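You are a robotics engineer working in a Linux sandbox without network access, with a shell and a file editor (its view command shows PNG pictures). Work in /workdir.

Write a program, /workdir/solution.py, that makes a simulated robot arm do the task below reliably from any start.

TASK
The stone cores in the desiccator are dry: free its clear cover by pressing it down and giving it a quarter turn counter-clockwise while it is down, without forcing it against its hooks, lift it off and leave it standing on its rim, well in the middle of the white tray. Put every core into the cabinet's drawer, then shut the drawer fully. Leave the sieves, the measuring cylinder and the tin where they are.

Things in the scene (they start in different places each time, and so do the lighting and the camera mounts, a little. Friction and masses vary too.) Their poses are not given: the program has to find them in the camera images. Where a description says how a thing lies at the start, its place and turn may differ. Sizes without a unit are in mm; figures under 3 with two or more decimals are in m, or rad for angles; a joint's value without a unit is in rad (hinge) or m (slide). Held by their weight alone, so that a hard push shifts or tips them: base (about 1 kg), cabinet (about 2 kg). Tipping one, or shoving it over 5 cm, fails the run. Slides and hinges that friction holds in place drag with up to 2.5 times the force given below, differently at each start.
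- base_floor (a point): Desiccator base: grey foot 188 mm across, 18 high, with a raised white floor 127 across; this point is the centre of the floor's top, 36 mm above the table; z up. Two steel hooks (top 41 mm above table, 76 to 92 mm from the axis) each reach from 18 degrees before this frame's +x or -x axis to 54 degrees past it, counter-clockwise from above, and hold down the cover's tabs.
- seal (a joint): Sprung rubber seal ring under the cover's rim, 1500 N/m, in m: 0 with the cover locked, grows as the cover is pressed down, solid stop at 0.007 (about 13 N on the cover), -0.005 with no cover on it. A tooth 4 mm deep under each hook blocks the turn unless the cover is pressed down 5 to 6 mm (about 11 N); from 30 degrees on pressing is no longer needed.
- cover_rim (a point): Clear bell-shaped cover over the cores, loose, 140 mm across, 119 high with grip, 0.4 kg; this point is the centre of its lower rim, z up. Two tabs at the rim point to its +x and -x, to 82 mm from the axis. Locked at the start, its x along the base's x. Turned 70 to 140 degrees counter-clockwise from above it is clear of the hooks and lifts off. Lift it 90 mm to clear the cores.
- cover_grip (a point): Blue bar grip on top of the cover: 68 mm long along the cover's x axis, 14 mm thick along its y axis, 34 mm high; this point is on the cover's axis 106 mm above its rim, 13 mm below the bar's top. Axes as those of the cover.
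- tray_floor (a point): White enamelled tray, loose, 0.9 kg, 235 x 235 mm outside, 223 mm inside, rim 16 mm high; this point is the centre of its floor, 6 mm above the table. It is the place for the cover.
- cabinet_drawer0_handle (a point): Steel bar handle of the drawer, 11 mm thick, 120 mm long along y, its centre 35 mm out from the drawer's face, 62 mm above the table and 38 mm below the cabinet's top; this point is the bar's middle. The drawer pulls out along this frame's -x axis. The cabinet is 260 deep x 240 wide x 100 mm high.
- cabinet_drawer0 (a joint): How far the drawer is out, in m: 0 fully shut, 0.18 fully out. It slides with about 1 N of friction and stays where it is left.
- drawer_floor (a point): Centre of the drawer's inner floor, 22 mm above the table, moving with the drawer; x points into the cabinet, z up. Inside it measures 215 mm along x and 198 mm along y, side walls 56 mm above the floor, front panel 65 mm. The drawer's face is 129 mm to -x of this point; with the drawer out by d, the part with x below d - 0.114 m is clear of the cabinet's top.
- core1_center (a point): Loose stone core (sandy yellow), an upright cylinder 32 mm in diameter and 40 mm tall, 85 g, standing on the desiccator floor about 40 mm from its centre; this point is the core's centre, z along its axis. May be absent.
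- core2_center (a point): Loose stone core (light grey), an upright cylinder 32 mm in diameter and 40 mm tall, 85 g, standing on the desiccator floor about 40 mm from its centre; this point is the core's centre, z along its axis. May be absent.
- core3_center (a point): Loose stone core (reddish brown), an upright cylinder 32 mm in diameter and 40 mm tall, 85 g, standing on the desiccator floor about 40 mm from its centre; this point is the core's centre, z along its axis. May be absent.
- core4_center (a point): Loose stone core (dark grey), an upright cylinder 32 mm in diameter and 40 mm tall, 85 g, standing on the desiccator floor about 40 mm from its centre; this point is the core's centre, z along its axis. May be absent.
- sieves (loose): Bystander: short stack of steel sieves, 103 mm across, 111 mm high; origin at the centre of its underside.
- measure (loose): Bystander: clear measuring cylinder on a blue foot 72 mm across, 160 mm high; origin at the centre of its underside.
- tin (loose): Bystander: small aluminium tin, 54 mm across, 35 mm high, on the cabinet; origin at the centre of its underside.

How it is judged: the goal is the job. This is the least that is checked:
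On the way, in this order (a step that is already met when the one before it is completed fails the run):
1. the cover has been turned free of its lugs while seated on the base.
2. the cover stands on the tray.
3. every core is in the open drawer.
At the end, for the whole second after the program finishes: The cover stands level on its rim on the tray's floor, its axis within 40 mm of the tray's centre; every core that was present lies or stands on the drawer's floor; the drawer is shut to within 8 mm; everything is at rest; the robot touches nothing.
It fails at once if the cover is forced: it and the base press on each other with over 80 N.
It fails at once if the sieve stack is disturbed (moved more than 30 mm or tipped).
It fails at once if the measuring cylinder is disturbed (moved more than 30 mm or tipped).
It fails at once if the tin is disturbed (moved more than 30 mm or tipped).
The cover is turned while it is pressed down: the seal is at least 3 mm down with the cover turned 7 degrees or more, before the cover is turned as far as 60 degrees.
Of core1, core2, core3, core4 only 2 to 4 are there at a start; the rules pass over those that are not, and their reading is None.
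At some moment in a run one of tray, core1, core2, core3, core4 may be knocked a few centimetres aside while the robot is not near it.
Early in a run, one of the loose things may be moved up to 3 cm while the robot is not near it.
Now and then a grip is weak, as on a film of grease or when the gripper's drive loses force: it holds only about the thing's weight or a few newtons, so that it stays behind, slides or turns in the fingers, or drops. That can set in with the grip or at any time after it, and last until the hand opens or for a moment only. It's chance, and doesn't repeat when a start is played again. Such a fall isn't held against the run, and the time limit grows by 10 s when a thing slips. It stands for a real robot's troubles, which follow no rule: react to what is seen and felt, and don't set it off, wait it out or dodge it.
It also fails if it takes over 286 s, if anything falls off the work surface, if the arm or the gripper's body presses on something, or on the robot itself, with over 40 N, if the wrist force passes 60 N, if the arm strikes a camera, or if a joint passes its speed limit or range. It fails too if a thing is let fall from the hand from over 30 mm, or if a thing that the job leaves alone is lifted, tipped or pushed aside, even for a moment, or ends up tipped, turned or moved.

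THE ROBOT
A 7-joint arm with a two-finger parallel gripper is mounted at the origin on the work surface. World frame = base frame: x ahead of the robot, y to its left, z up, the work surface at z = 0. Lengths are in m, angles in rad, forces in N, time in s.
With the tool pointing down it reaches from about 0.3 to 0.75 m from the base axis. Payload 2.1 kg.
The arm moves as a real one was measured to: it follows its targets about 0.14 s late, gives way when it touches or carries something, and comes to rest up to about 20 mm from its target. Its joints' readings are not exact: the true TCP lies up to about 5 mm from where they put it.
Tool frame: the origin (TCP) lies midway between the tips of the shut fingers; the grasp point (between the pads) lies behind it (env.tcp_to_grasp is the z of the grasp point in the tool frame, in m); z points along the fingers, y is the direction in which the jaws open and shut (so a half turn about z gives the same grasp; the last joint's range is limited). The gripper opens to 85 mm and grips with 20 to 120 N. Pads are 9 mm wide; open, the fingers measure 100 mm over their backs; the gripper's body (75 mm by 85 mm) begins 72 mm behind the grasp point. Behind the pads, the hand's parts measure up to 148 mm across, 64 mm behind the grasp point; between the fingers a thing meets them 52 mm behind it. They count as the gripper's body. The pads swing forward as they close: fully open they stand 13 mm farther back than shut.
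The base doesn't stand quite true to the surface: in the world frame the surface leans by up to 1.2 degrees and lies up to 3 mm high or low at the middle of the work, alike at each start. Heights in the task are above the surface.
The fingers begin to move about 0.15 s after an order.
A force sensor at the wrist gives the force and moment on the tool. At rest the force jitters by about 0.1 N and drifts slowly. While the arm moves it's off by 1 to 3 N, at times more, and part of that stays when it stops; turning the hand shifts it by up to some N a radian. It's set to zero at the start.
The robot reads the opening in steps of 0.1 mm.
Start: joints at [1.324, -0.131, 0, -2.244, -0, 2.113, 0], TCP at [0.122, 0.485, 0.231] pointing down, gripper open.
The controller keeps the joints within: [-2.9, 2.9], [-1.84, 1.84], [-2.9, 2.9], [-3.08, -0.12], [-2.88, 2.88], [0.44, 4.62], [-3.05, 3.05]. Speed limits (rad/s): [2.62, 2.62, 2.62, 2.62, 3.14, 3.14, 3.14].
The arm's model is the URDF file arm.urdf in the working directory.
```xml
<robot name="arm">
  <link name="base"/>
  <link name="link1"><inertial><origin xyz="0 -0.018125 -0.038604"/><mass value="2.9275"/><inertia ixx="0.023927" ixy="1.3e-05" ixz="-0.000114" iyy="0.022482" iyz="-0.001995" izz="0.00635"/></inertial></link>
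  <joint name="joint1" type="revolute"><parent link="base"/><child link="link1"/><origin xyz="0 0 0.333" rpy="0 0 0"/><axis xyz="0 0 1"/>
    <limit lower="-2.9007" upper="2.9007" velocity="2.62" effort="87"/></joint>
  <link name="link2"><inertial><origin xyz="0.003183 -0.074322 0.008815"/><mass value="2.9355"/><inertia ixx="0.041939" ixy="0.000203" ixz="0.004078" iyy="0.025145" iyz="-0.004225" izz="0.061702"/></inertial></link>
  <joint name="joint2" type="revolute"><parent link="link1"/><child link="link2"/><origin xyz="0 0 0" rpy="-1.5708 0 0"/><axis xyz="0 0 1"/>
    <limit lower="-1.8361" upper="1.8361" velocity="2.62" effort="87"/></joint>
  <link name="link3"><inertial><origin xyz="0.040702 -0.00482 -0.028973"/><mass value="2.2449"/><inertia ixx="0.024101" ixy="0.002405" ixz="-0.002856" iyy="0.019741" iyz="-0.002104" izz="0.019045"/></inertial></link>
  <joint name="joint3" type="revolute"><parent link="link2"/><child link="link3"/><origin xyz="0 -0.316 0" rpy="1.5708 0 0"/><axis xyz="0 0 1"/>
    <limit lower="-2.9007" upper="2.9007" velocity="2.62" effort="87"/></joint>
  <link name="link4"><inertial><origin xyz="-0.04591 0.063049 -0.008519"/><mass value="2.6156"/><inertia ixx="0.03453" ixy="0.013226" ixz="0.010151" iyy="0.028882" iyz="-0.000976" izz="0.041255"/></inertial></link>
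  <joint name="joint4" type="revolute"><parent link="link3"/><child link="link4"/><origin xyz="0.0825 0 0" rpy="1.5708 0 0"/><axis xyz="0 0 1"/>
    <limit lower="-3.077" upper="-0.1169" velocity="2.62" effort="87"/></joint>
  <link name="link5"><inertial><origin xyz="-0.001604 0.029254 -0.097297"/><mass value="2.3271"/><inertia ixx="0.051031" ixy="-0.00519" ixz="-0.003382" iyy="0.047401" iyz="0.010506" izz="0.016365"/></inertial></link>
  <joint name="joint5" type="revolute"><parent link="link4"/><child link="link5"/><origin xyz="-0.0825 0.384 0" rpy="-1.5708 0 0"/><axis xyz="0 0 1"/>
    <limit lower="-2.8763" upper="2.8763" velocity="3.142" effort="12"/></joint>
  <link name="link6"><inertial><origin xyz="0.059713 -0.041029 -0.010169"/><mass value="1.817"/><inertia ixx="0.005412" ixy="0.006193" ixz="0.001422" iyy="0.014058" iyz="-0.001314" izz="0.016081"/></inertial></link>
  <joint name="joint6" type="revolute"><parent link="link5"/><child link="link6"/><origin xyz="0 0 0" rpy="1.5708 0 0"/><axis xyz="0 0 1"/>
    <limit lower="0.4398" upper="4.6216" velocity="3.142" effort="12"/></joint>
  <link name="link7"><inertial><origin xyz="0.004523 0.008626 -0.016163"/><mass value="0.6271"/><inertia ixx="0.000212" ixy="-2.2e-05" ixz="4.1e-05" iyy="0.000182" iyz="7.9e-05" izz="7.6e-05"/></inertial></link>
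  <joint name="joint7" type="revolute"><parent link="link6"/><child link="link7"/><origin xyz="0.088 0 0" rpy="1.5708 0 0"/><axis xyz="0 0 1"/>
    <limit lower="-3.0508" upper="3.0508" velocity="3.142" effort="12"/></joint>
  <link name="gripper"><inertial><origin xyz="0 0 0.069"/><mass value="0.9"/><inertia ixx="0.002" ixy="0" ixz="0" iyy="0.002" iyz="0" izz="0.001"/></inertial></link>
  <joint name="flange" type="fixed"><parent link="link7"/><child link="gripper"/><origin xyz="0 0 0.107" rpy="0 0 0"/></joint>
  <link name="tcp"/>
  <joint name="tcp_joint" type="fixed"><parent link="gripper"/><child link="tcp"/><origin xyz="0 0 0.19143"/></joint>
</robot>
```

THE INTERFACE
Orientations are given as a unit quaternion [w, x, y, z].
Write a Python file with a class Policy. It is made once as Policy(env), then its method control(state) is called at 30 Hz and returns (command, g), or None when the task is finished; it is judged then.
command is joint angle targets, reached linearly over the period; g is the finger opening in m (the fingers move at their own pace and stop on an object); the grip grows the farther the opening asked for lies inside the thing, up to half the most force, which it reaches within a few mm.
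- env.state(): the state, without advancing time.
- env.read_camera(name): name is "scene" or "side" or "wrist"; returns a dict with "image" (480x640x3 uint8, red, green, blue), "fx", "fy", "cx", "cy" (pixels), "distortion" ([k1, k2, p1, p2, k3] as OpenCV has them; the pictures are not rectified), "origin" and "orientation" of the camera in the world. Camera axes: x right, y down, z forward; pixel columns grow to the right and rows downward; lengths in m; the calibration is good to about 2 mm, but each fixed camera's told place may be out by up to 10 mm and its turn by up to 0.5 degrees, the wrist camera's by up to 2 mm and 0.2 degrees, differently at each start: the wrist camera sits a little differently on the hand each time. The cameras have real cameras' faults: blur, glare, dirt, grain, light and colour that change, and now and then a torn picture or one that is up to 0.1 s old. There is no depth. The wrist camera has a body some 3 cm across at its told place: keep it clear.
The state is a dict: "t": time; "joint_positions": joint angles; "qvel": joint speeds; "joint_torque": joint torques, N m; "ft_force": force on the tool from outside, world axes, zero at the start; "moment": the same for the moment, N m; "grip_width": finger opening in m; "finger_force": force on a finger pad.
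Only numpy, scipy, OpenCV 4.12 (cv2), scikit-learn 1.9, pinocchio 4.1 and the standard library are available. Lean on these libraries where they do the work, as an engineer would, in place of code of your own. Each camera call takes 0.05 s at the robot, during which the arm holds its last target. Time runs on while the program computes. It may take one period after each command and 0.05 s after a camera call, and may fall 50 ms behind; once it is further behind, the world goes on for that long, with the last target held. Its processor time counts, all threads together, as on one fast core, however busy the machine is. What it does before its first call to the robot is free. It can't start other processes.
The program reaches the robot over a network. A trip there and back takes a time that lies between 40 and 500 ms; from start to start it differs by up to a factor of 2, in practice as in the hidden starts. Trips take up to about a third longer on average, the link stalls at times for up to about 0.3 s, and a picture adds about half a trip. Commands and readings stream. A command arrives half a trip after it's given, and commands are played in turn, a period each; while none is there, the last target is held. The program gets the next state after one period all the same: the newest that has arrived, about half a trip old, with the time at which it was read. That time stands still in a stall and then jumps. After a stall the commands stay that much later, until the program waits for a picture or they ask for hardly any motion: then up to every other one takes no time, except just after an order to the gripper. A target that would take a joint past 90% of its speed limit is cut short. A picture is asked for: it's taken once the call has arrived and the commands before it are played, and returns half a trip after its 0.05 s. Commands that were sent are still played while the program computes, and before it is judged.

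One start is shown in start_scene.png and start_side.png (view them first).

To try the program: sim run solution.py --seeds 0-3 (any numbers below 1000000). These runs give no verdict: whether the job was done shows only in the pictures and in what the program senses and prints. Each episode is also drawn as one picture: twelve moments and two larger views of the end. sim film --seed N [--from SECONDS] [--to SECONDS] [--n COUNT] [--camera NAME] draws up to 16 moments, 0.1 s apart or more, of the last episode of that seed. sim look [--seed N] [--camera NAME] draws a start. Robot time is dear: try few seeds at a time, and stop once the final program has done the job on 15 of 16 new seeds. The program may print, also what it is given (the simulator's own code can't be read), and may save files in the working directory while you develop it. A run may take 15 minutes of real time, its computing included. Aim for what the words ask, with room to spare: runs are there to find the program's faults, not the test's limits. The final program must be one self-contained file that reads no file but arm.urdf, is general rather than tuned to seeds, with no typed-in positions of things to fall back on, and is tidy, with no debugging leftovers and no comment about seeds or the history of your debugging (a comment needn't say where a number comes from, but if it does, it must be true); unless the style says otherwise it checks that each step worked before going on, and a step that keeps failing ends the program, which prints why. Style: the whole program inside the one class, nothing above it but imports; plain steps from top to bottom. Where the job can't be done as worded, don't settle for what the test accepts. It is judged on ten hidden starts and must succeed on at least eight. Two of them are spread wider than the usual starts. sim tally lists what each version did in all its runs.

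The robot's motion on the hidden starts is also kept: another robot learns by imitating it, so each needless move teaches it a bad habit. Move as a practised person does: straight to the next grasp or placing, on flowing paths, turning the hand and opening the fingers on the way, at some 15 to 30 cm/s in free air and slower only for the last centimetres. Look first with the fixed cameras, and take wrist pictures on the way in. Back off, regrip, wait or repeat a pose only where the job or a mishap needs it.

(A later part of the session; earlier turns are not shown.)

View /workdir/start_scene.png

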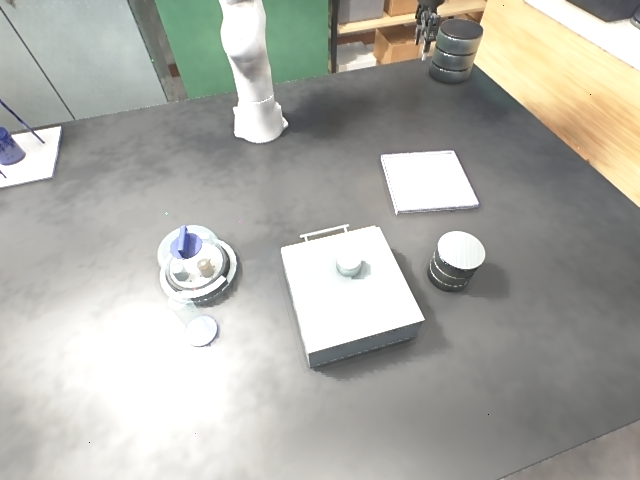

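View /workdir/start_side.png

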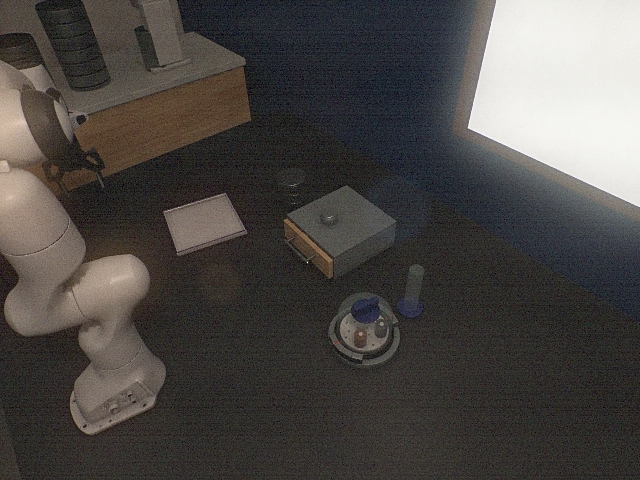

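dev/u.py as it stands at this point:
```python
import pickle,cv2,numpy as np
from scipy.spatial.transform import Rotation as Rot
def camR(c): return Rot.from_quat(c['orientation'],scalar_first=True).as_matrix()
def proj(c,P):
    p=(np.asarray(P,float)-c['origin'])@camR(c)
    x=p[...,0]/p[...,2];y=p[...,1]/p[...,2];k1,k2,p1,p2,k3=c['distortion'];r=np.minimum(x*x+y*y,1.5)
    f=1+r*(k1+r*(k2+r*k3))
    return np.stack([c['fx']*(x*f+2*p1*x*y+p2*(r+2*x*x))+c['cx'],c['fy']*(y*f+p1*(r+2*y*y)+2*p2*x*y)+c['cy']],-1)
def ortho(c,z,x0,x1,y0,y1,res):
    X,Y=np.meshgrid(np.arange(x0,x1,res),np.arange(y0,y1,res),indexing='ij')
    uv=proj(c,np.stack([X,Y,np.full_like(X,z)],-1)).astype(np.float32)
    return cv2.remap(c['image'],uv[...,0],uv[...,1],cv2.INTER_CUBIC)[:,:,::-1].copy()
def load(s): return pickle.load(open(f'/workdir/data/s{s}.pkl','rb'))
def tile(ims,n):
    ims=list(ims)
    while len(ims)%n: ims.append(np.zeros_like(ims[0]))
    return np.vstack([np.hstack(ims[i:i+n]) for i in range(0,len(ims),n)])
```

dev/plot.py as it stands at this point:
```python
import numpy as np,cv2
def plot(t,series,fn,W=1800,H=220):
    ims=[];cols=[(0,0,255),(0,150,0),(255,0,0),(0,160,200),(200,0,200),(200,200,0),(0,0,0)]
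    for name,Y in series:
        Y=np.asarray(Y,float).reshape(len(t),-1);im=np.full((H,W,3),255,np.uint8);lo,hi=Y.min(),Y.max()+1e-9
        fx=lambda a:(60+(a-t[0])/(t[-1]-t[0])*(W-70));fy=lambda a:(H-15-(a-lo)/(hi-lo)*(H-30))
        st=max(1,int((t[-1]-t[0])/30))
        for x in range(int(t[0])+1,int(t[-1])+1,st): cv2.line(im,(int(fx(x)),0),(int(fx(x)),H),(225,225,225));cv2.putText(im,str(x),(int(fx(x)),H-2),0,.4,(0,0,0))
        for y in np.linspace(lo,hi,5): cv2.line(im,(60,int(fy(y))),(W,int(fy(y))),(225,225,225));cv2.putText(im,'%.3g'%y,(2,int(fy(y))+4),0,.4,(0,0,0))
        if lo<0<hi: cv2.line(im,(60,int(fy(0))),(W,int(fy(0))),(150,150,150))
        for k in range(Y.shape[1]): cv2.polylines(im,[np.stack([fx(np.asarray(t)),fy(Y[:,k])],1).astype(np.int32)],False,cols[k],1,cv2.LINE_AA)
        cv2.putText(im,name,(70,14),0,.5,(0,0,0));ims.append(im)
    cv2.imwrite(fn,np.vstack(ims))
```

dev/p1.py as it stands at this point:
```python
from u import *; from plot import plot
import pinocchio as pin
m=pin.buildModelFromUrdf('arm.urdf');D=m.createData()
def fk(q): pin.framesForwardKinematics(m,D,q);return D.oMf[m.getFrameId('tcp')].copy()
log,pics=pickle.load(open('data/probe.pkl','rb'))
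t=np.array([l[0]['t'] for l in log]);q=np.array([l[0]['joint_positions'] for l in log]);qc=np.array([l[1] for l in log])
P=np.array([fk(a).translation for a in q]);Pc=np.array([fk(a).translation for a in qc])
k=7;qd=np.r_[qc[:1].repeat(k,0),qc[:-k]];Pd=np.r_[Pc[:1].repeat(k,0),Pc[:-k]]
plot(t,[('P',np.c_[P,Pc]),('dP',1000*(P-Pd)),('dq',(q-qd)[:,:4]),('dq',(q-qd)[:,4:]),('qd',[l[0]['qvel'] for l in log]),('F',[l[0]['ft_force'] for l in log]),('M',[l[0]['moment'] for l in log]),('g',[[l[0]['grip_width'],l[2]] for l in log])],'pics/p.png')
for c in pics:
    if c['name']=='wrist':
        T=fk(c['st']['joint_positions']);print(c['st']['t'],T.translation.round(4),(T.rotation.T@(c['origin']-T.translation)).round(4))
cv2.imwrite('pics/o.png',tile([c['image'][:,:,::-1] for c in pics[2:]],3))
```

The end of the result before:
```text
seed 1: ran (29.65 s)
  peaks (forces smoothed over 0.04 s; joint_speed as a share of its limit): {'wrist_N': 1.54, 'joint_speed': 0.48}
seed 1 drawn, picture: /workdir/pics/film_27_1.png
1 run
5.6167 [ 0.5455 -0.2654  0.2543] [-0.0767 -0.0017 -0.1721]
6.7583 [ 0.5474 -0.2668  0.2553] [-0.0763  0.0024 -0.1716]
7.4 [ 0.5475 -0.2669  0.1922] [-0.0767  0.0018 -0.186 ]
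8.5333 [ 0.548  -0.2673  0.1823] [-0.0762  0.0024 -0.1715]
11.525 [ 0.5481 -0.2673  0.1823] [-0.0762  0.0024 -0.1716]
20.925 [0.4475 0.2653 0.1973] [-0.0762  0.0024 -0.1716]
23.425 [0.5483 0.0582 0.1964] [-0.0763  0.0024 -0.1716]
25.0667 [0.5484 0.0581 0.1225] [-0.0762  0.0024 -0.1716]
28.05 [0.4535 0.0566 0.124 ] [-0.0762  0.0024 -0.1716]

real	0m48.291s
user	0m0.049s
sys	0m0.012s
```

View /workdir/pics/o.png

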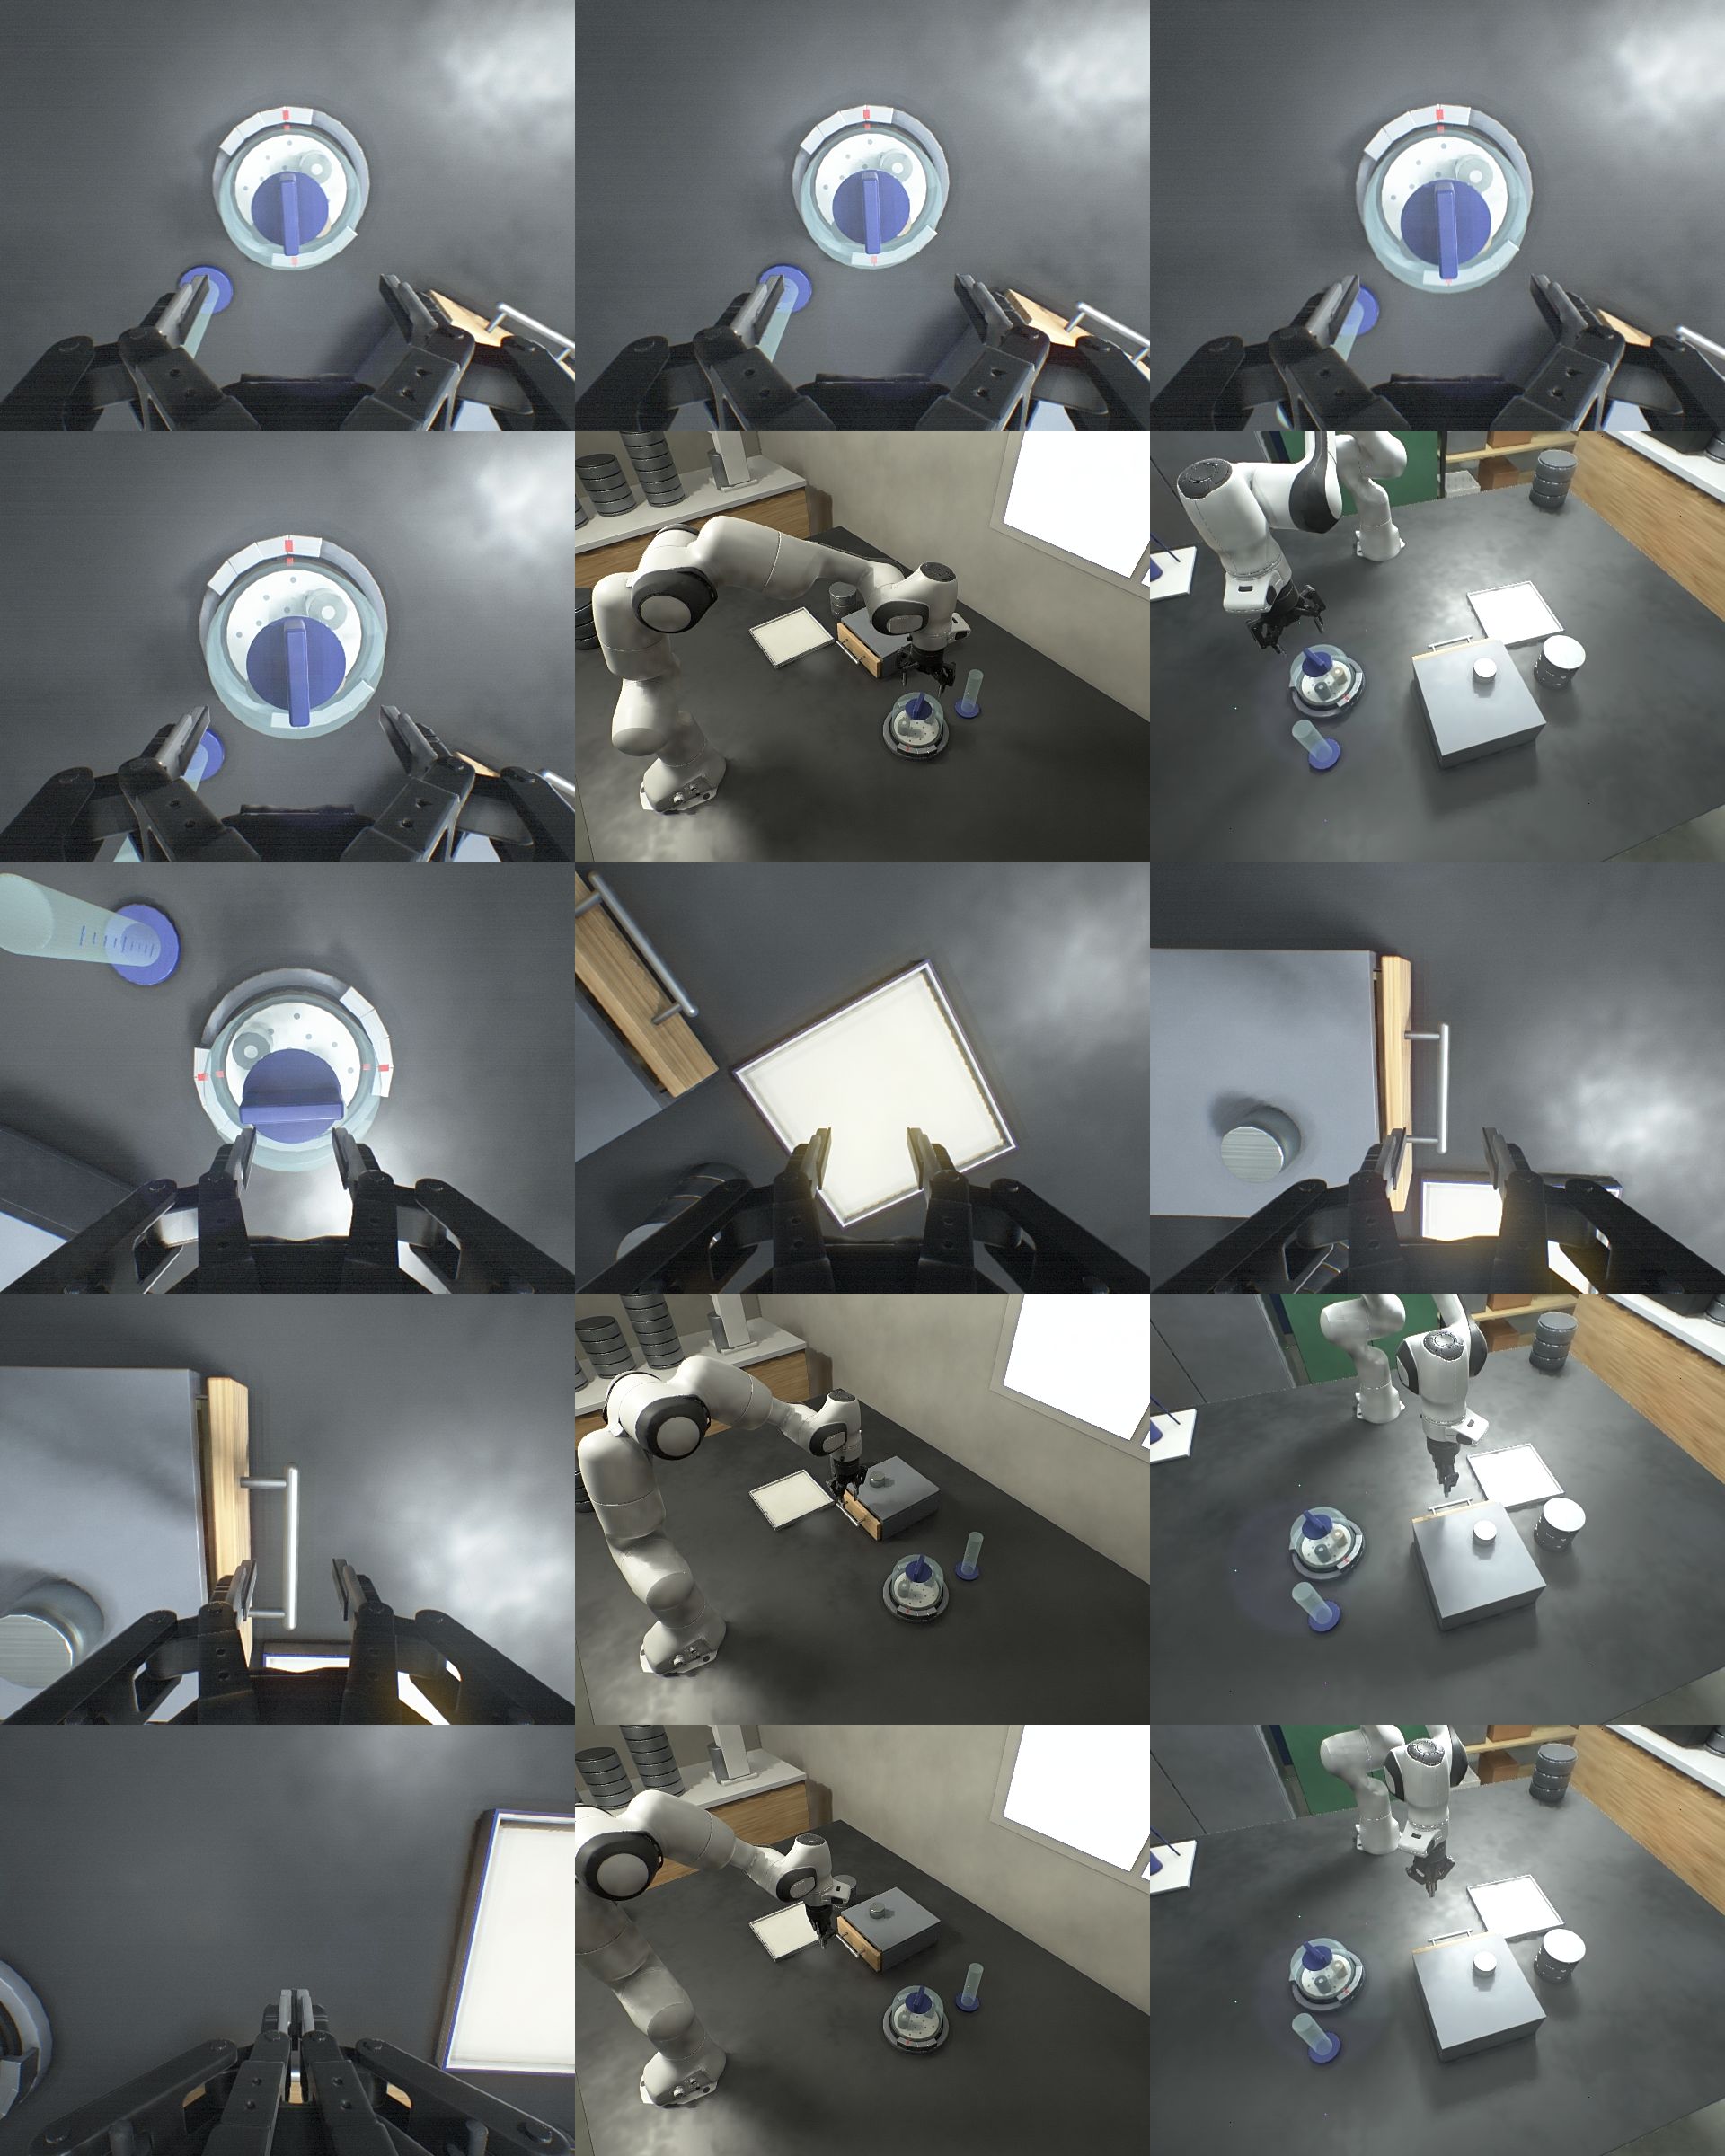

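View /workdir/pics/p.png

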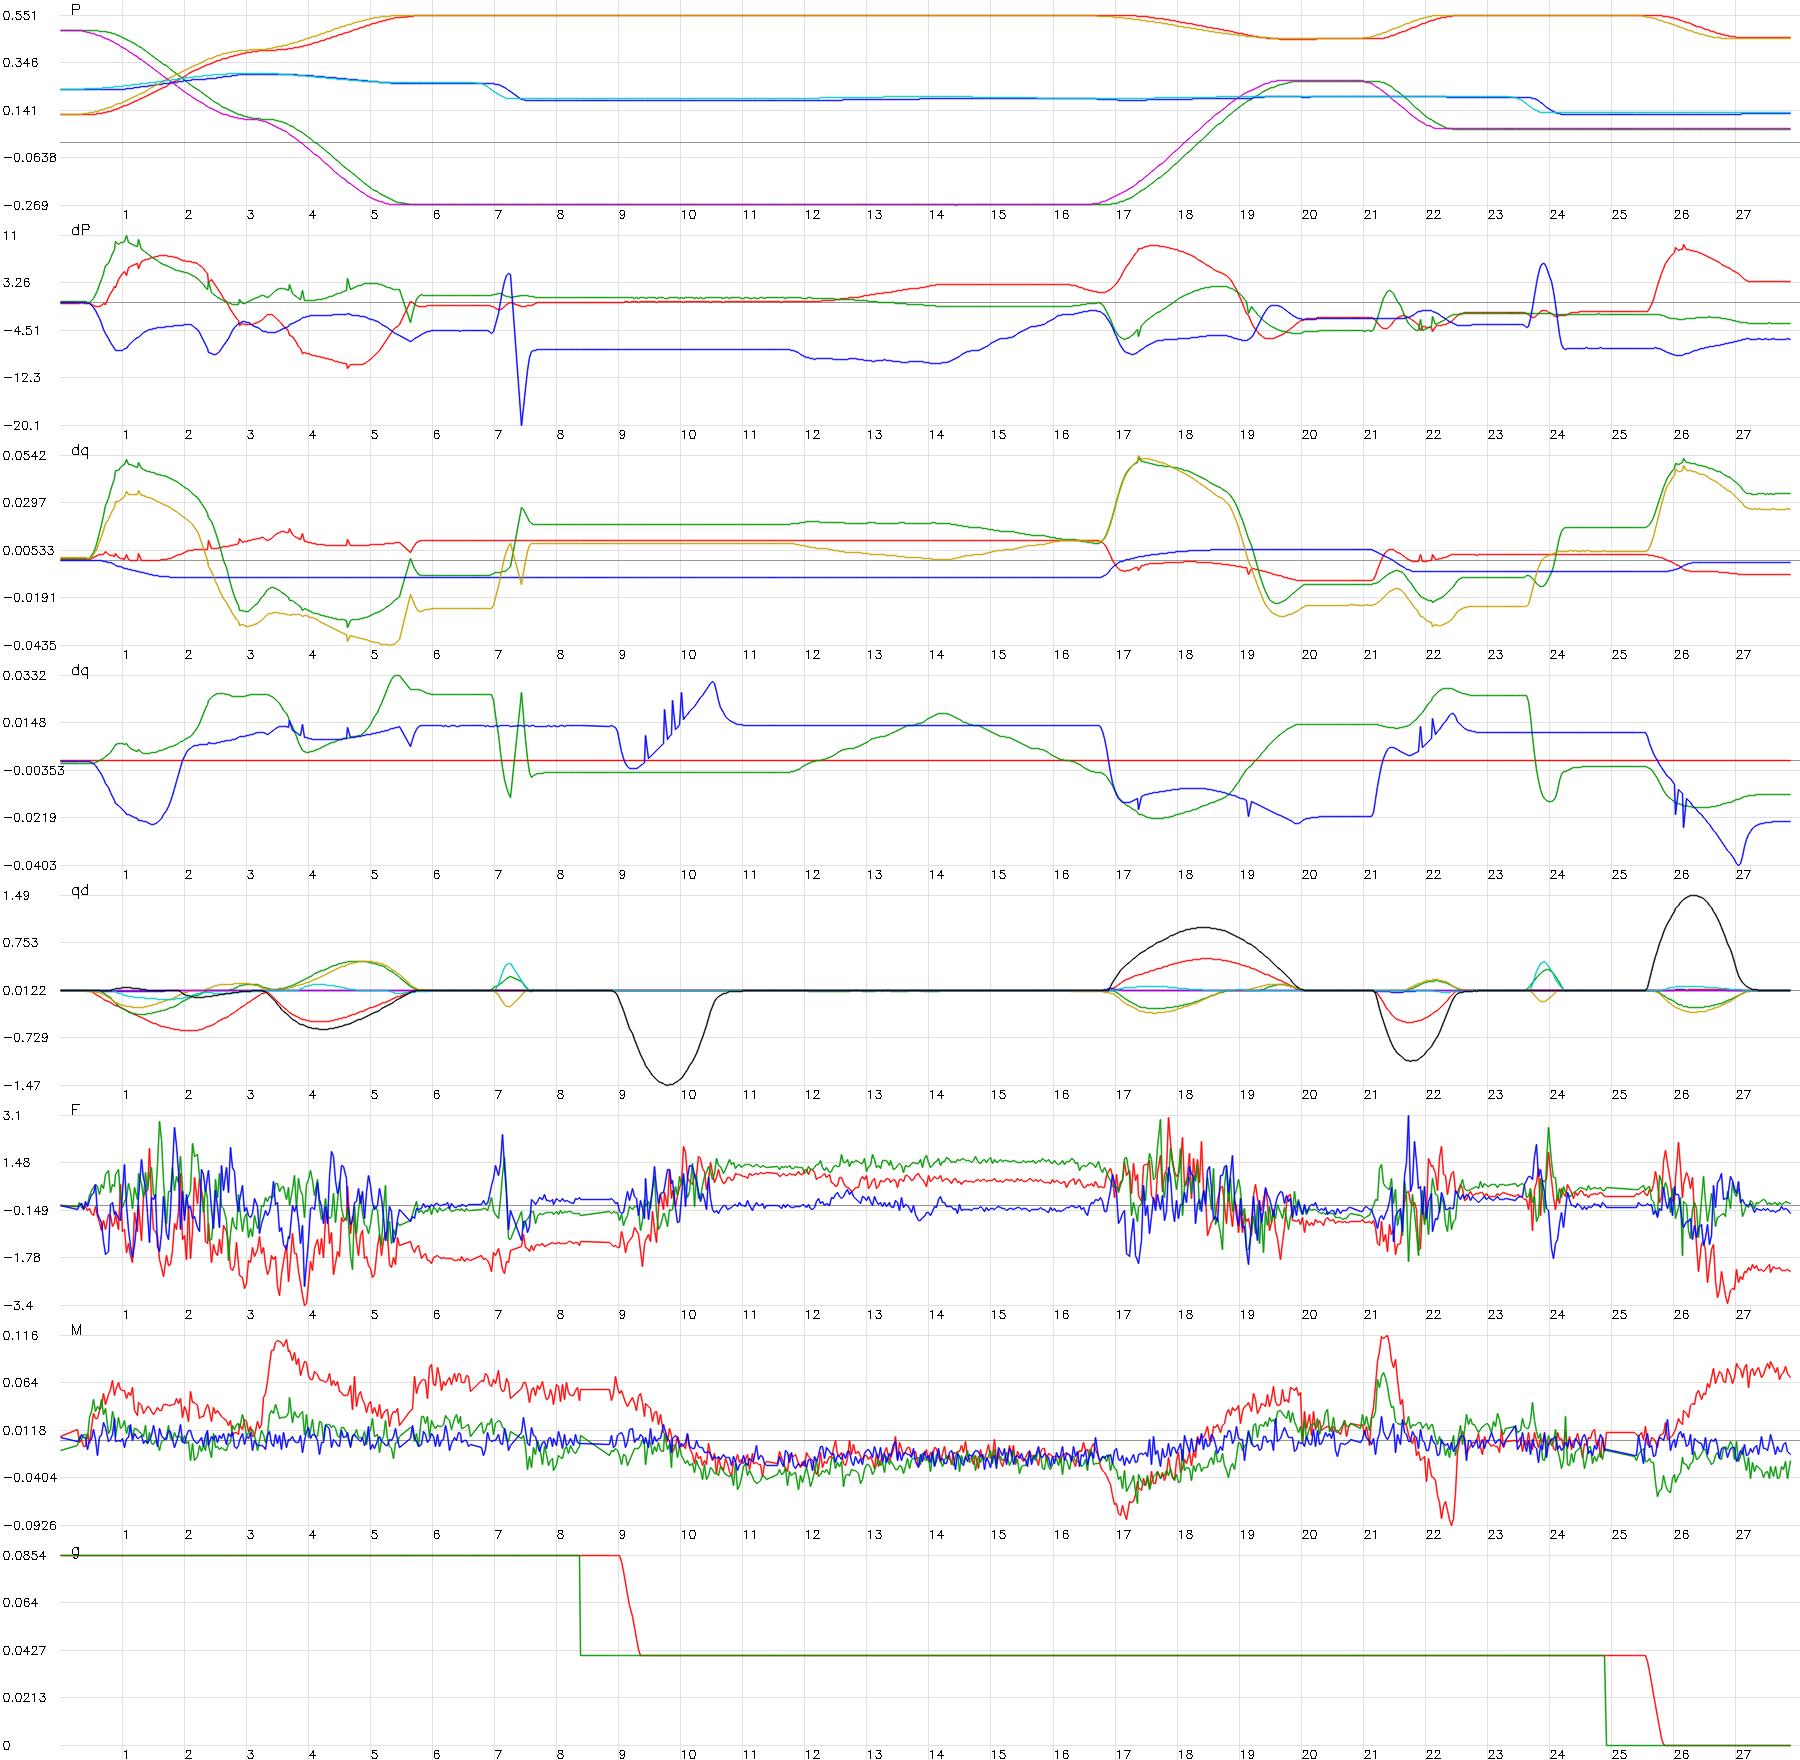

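```bash
cd /workdir; cat > dev/p2.py <<'E'
from u import *; from plot import plot
import pinocchio as pin
from scipy.optimize import least_squares
np.set_printoptions(precision=3,suppress=True,linewidth=160)
m=pin.buildModelFromUrdf('arm.urdf');D=m.createData()
log,pics=pickle.load(open('data/probe.pkl','rb'))
t=np.array([l[0]['t'] for l in log]);q=np.array([l[0]['joint_positions'] for l in log]);qc=np.array([l[1] for l in log]);v=np.array([l[0]['qvel'] for l in log]);tau=np.array([l[0]['joint_torque'] for l in log])
G=np.array([pin.computeGeneralizedGravity(m,D,a).copy() for a in q])
r=tau-G
for fr in ['gripper','tcp']:
 J=np.array([pin.computeFrameJacobian(m,D,a,m.getFrameId(fr),pin.LOCAL_WORLD_ALIGNED).copy() for a in q])
 for k in [2,3,4,5]:
  qd=np.r_[qc[:1].repeat(k,0),qc[:-k]];e=qd-q
  def model(p):
    Kx=np.repeat(p[7:9],3);Dx=np.repeat(p[16:18],3)
    return e*p[:7]-v*p[9:16]+np.einsum('nij,ni->nj',J,Kx*np.einsum('nij,nj->ni',J,e)-Dx*np.einsum('nij,nj->ni',J,v))+p[18:]
  s=least_squares(lambda p:(model(p)-r).ravel(),np.r_[np.ones(18),np.zeros(7)],loss='soft_l1',f_scale=0.2)
  print(fr,k,s.cost,s.x)
k=3;qd=np.r_[qc[:1].repeat(k,0),qc[:-k]];e=qd-q
J=np.array([pin.computeFrameJacobian(m,D,a,m.getFrameId('gripper'),pin.LOCAL_WORLD_ALIGNED).copy() for a in q])
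M=model(np.r_[40,30,50,25,35,25,10,750,15,4,6,5,5,3,2,1,37,2,np.zeros(7)])
plot(t,[(f'j{i+1}',np.c_[r[:,i],M[:,i],np.tanh(v[:,i]/0.02)*.5]) for i in range(7)],'pics/p.png')
E
python dev/p2.py
```

View /workdir/pics/p.png

```text
gripper 2 52.002936152616485 [ 16.111  33.489  78.283  22.876  20.684  23.981   6.823 355.233  13.502   2.92    8.027   7.178   6.158  -1.664   3.138   0.928  45.56    2.385   0.408
   0.283   0.297   0.245   0.014   0.057  -0.095]
gripper 3 27.61605907533243 [ 19.005  33.072  74.899  25.386  -5.422  23.778   7.466 399.925  16.942   2.687   7.385   0.83    6.308  -0.261   2.411   0.842  40.035   2.409   0.412
   0.447   0.304   0.138   0.017   0.024  -0.076]
gripper 4 34.048474022097935 [ 16.102  35.132  76.8    25.743 -34.22   24.47    7.564 431.516  17.894   1.662   7.188  -6.647   5.746   0.356   1.706   0.613  30.348   1.946   0.404
   0.573   0.292   0.074   0.019   0.014  -0.072]
gripper 5 62.43590194855265 [ 12.75   38.476  82.276  24.223 -46.068  25.666   7.907 423.412  16.012   0.932   6.613 -15.599   4.595  -0.122   0.949   0.36   15.734   1.221   0.404
   0.561   0.274   0.102   0.017   0.034  -0.079]
tcp 2 87.89209443293808 [ 30.236  51.906  57.681  22.436 494.095  29.992   9.798 255.215   9.824   4.708  10.353 -19.771   6.483  -2.09    5.328   1.382  33.205   1.816   0.475
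   0.175   0.394   0.433   0.013   0.138  -0.097]
tcp 3 72.20526623579622 [ 29.227  54.782  60.093  24.605 503.844  31.937  12.189 300.129  11.085   3.593   9.589 -21.323   6.881   0.837   4.904   1.43   30.745   1.666   0.469
   0.34    0.377   0.307   0.015   0.125  -0.081]
tcp 4 77.8101383292613 [ 24.007  60.113  64.6    24.484 462.35   34.344  14.127 320.302   9.914   1.998   9.135 -28.713   6.28    2.407   4.179   1.221  23.618   1.193   0.459
   0.43    0.361   0.262   0.014   0.137  -0.079]
tcp 5 97.65245568573854 [ 21.129  63.927  66.08   23.841 389.266  35.2    14.271 307.893   8.415   0.9     7.967 -38.199   5.248   2.134   3.001   0.731  13.074   0.768   0.462
   0.397   0.367   0.306   0.013   0.158  -0.084]
```

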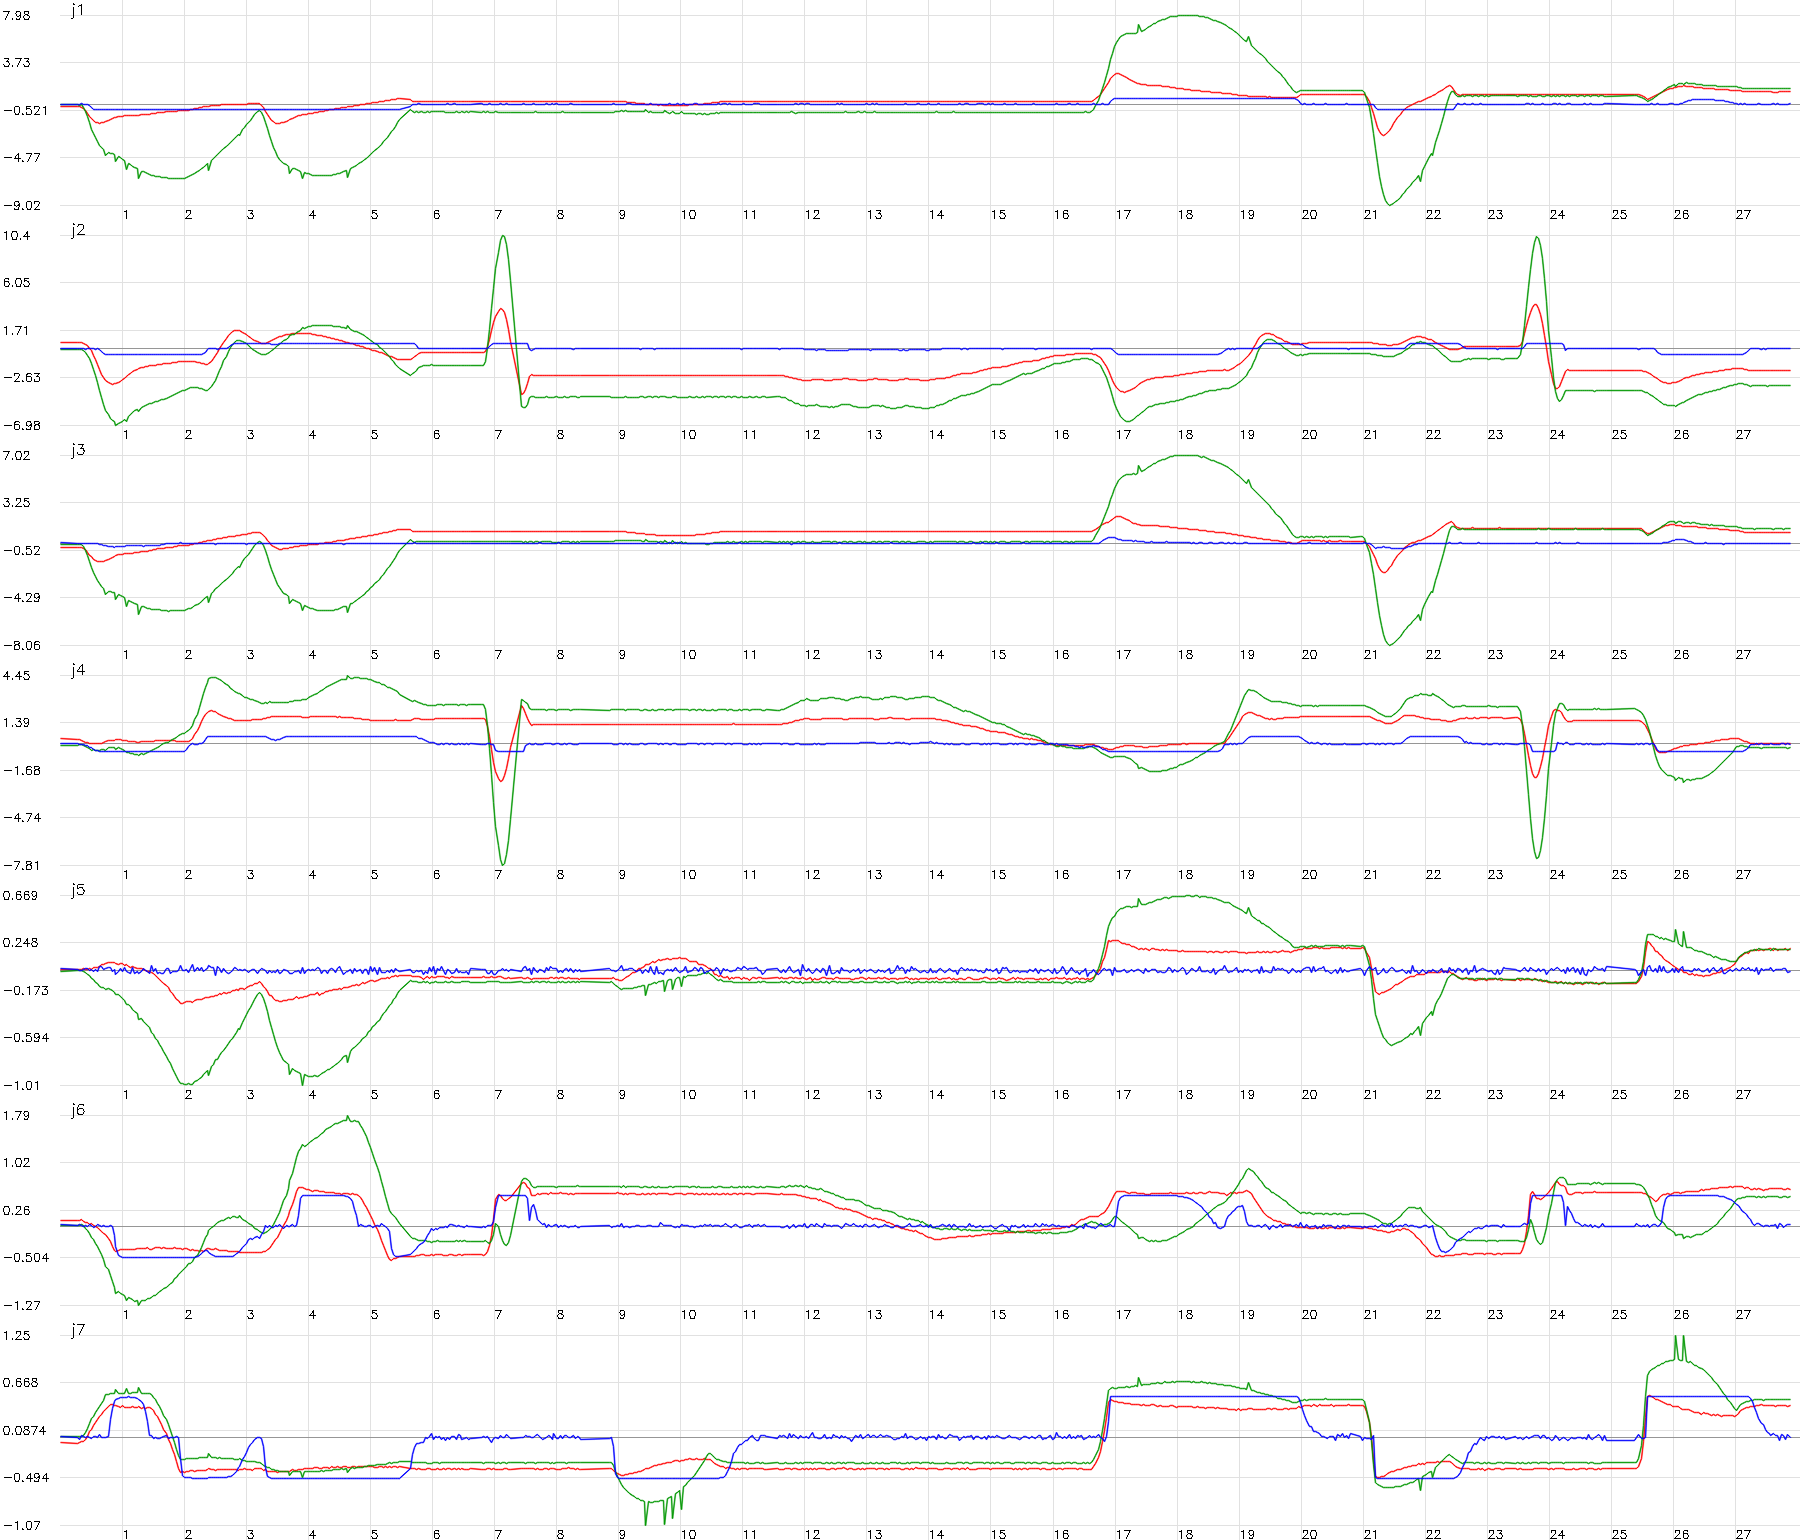

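```bash
cd /workdir; cat > dev/p3.py <<'E'
from u import *; from plot import plot
import pinocchio as pin
from scipy.optimize import least_squares
np.set_printoptions(precision=3,suppress=True,linewidth=160)
m=pin.buildModelFromUrdf('arm.urdf');D=m.createData()
log,pics=pickle.load(open('data/probe.pkl','rb'))
t=np.array([l[0]['t'] for l in log]);q=np.array([l[0]['joint_positions'] for l in log]);qc=np.array([l[1] for l in log]);v=np.array([l[0]['qvel'] for l in log]);tau=np.array([l[0]['joint_torque'] for l in log])
a=np.gradient(v,axis=0)*30
G=np.array([pin.computeGeneralizedGravity(m,D,x).copy() for x in q])
I=np.array([pin.rnea(m,D,*x).copy() for x in zip(q,v,a)])-G
J=np.array([pin.computeFrameJacobian(m,D,x,m.getFrameId('gripper'),pin.LOCAL_WORLD_ALIGNED).copy() for x in q])
n=np.arange(len(t))
def ctl(k,Kx=400):
    e=np.stack([np.interp(n-k,n,qc[:,i]) for i in range(7)],1)-q
    return e*[40,30,50,25,35,25,10]-v*[4,6,5,5,3,2,1]+np.einsum('nij,ni->nj',J,np.repeat([Kx,15],3)*np.einsum('nij,nj->ni',J,e)-np.repeat([37,2],3)*np.einsum('nij,nj->ni',J,v))
for k in np.arange(2.5,4.1,.25):
  for Kx in [350,400,450]:
    r=tau-G-ctl(k,Kx);print(k,Kx,np.median(r,0),np.mean(abs(r-np.median(r,0)),0))
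R=ctl(3.25)-I
for i in [0,1,3,5,6]:
    ok=abs(v[:,i])>0.03
    A=np.c_[np.sign(v[:,i]),v[:,i],a[:,i],np.ones(len(t))][ok]
    print(i,np.linalg.lstsq(A,R[ok,i])[0], np.linalg.lstsq(A,(tau-G-I)[ok,i])[0])
plot(t,[(f'j{i+1}',np.c_[(tau-G-I)[:,i],R[:,i],np.tanh(v[:,i]/0.02)*.5]) for i in range(7)],'pics/p.png')
E
python dev/p3.py
```

View /workdir/pics/p.png

```text
2.5 350 [ 0.669  0.238  0.535  0.261  0.012  0.056 -0.074] [0.432 0.235 0.174 0.162 0.067 0.041 0.194]
2.5 400 [ 0.704  0.375  0.581  0.121  0.016  0.034 -0.074] [0.641 0.248 0.368 0.24  0.082 0.041 0.194]
2.5 450 [ 0.735  0.561  0.614 -0.01   0.018  0.01  -0.074] [0.856 0.289 0.58  0.339 0.103 0.07  0.194]
2.75 350 [ 0.665  0.235  0.463  0.262  0.012  0.057 -0.074] [0.311 0.212 0.143 0.127 0.048 0.038 0.143]
2.75 400 [ 0.699  0.387  0.579  0.118  0.016  0.035 -0.074] [0.505 0.213 0.272 0.2   0.061 0.033 0.143]
2.75 450 [ 0.729  0.56   0.612 -0.005  0.018  0.01  -0.074] [0.711 0.246 0.47  0.296 0.08  0.061 0.143]
3.0 350 [ 0.654  0.251  0.474  0.264  0.011  0.058 -0.074] [0.209 0.202 0.177 0.098 0.03  0.037 0.091]
3.0 400 [ 0.689  0.386  0.56   0.117  0.016  0.036 -0.074] [0.378 0.179 0.19  0.16  0.039 0.026 0.091]
3.0 450 [ 0.726  0.561  0.605  0.002  0.018  0.011 -0.074] [0.573 0.205 0.37  0.253 0.058 0.052 0.091]
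3.25 350 [ 0.551  0.234  0.497  0.27   0.012  0.056 -0.074] [0.174 0.212 0.24  0.081 0.02  0.039 0.04 ]
3.25 400 [ 0.679  0.386  0.463  0.122  0.015  0.036 -0.074] [0.268 0.152 0.156 0.123 0.018 0.019 0.04 ]
3.25 450 [ 0.724  0.56   0.599  0.004  0.018  0.012 -0.074] [0.44  0.164 0.28  0.211 0.035 0.044 0.04 ]
3.5 350 [ 0.516  0.208  0.514  0.258  0.012  0.055 -0.072] [0.258 0.231 0.322 0.081 0.028 0.044 0.021]
3.5 400 [ 0.581  0.391  0.454  0.121  0.014  0.038 -0.072] [0.223 0.146 0.201 0.094 0.013 0.016 0.021]
3.5 450 [ 0.726  0.559  0.556  0.019  0.017  0.013 -0.072] [0.331 0.127 0.235 0.172 0.018 0.036 0.021]
3.75 350 [ 0.524  0.188  0.522  0.261  0.012  0.055 -0.072] [0.384 0.258 0.414 0.102 0.047 0.049 0.068]
3.75 400 [ 0.476  0.377  0.45   0.123  0.013  0.037 -0.072] [0.285 0.166 0.297 0.086 0.032 0.019 0.068]
3.75 450 [ 0.593  0.548  0.428  0.033  0.019  0.015 -0.072] [0.291 0.104 0.227 0.138 0.024 0.03  0.068]
4.0 350 [ 0.617  0.181  0.522  0.264  0.012  0.055 -0.072] [0.516 0.291 0.508 0.137 0.067 0.055 0.12 ]
4.0 400 [ 0.521  0.329  0.511  0.123  0.013  0.036 -0.072] [0.415 0.193 0.401 0.096 0.053 0.026 0.12 ]
4.0 450 [ 0.467  0.553  0.446  0.021  0.017  0.019 -0.072] [0.335 0.112 0.303 0.12  0.043 0.025 0.12 ]
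0 [0.94  1.33  0.104 0.1  ] [ 0.947 -0.167  0.271  0.389]
1 [ 1.547 -0.259  0.139 -1.284] [ 1.603 -0.852  0.143 -0.797]
3 [ 0.919  0.836 -0.025  0.686] [ 0.903 -0.181 -0.081  0.85 ]
5 [0.475 0.268 0.076 0.038] [ 0.47  -0.144  0.068  0.094]
6 [0.377 0.102 0.051 0.073] [ 0.397 -0.051  0.033 -0.002]
```

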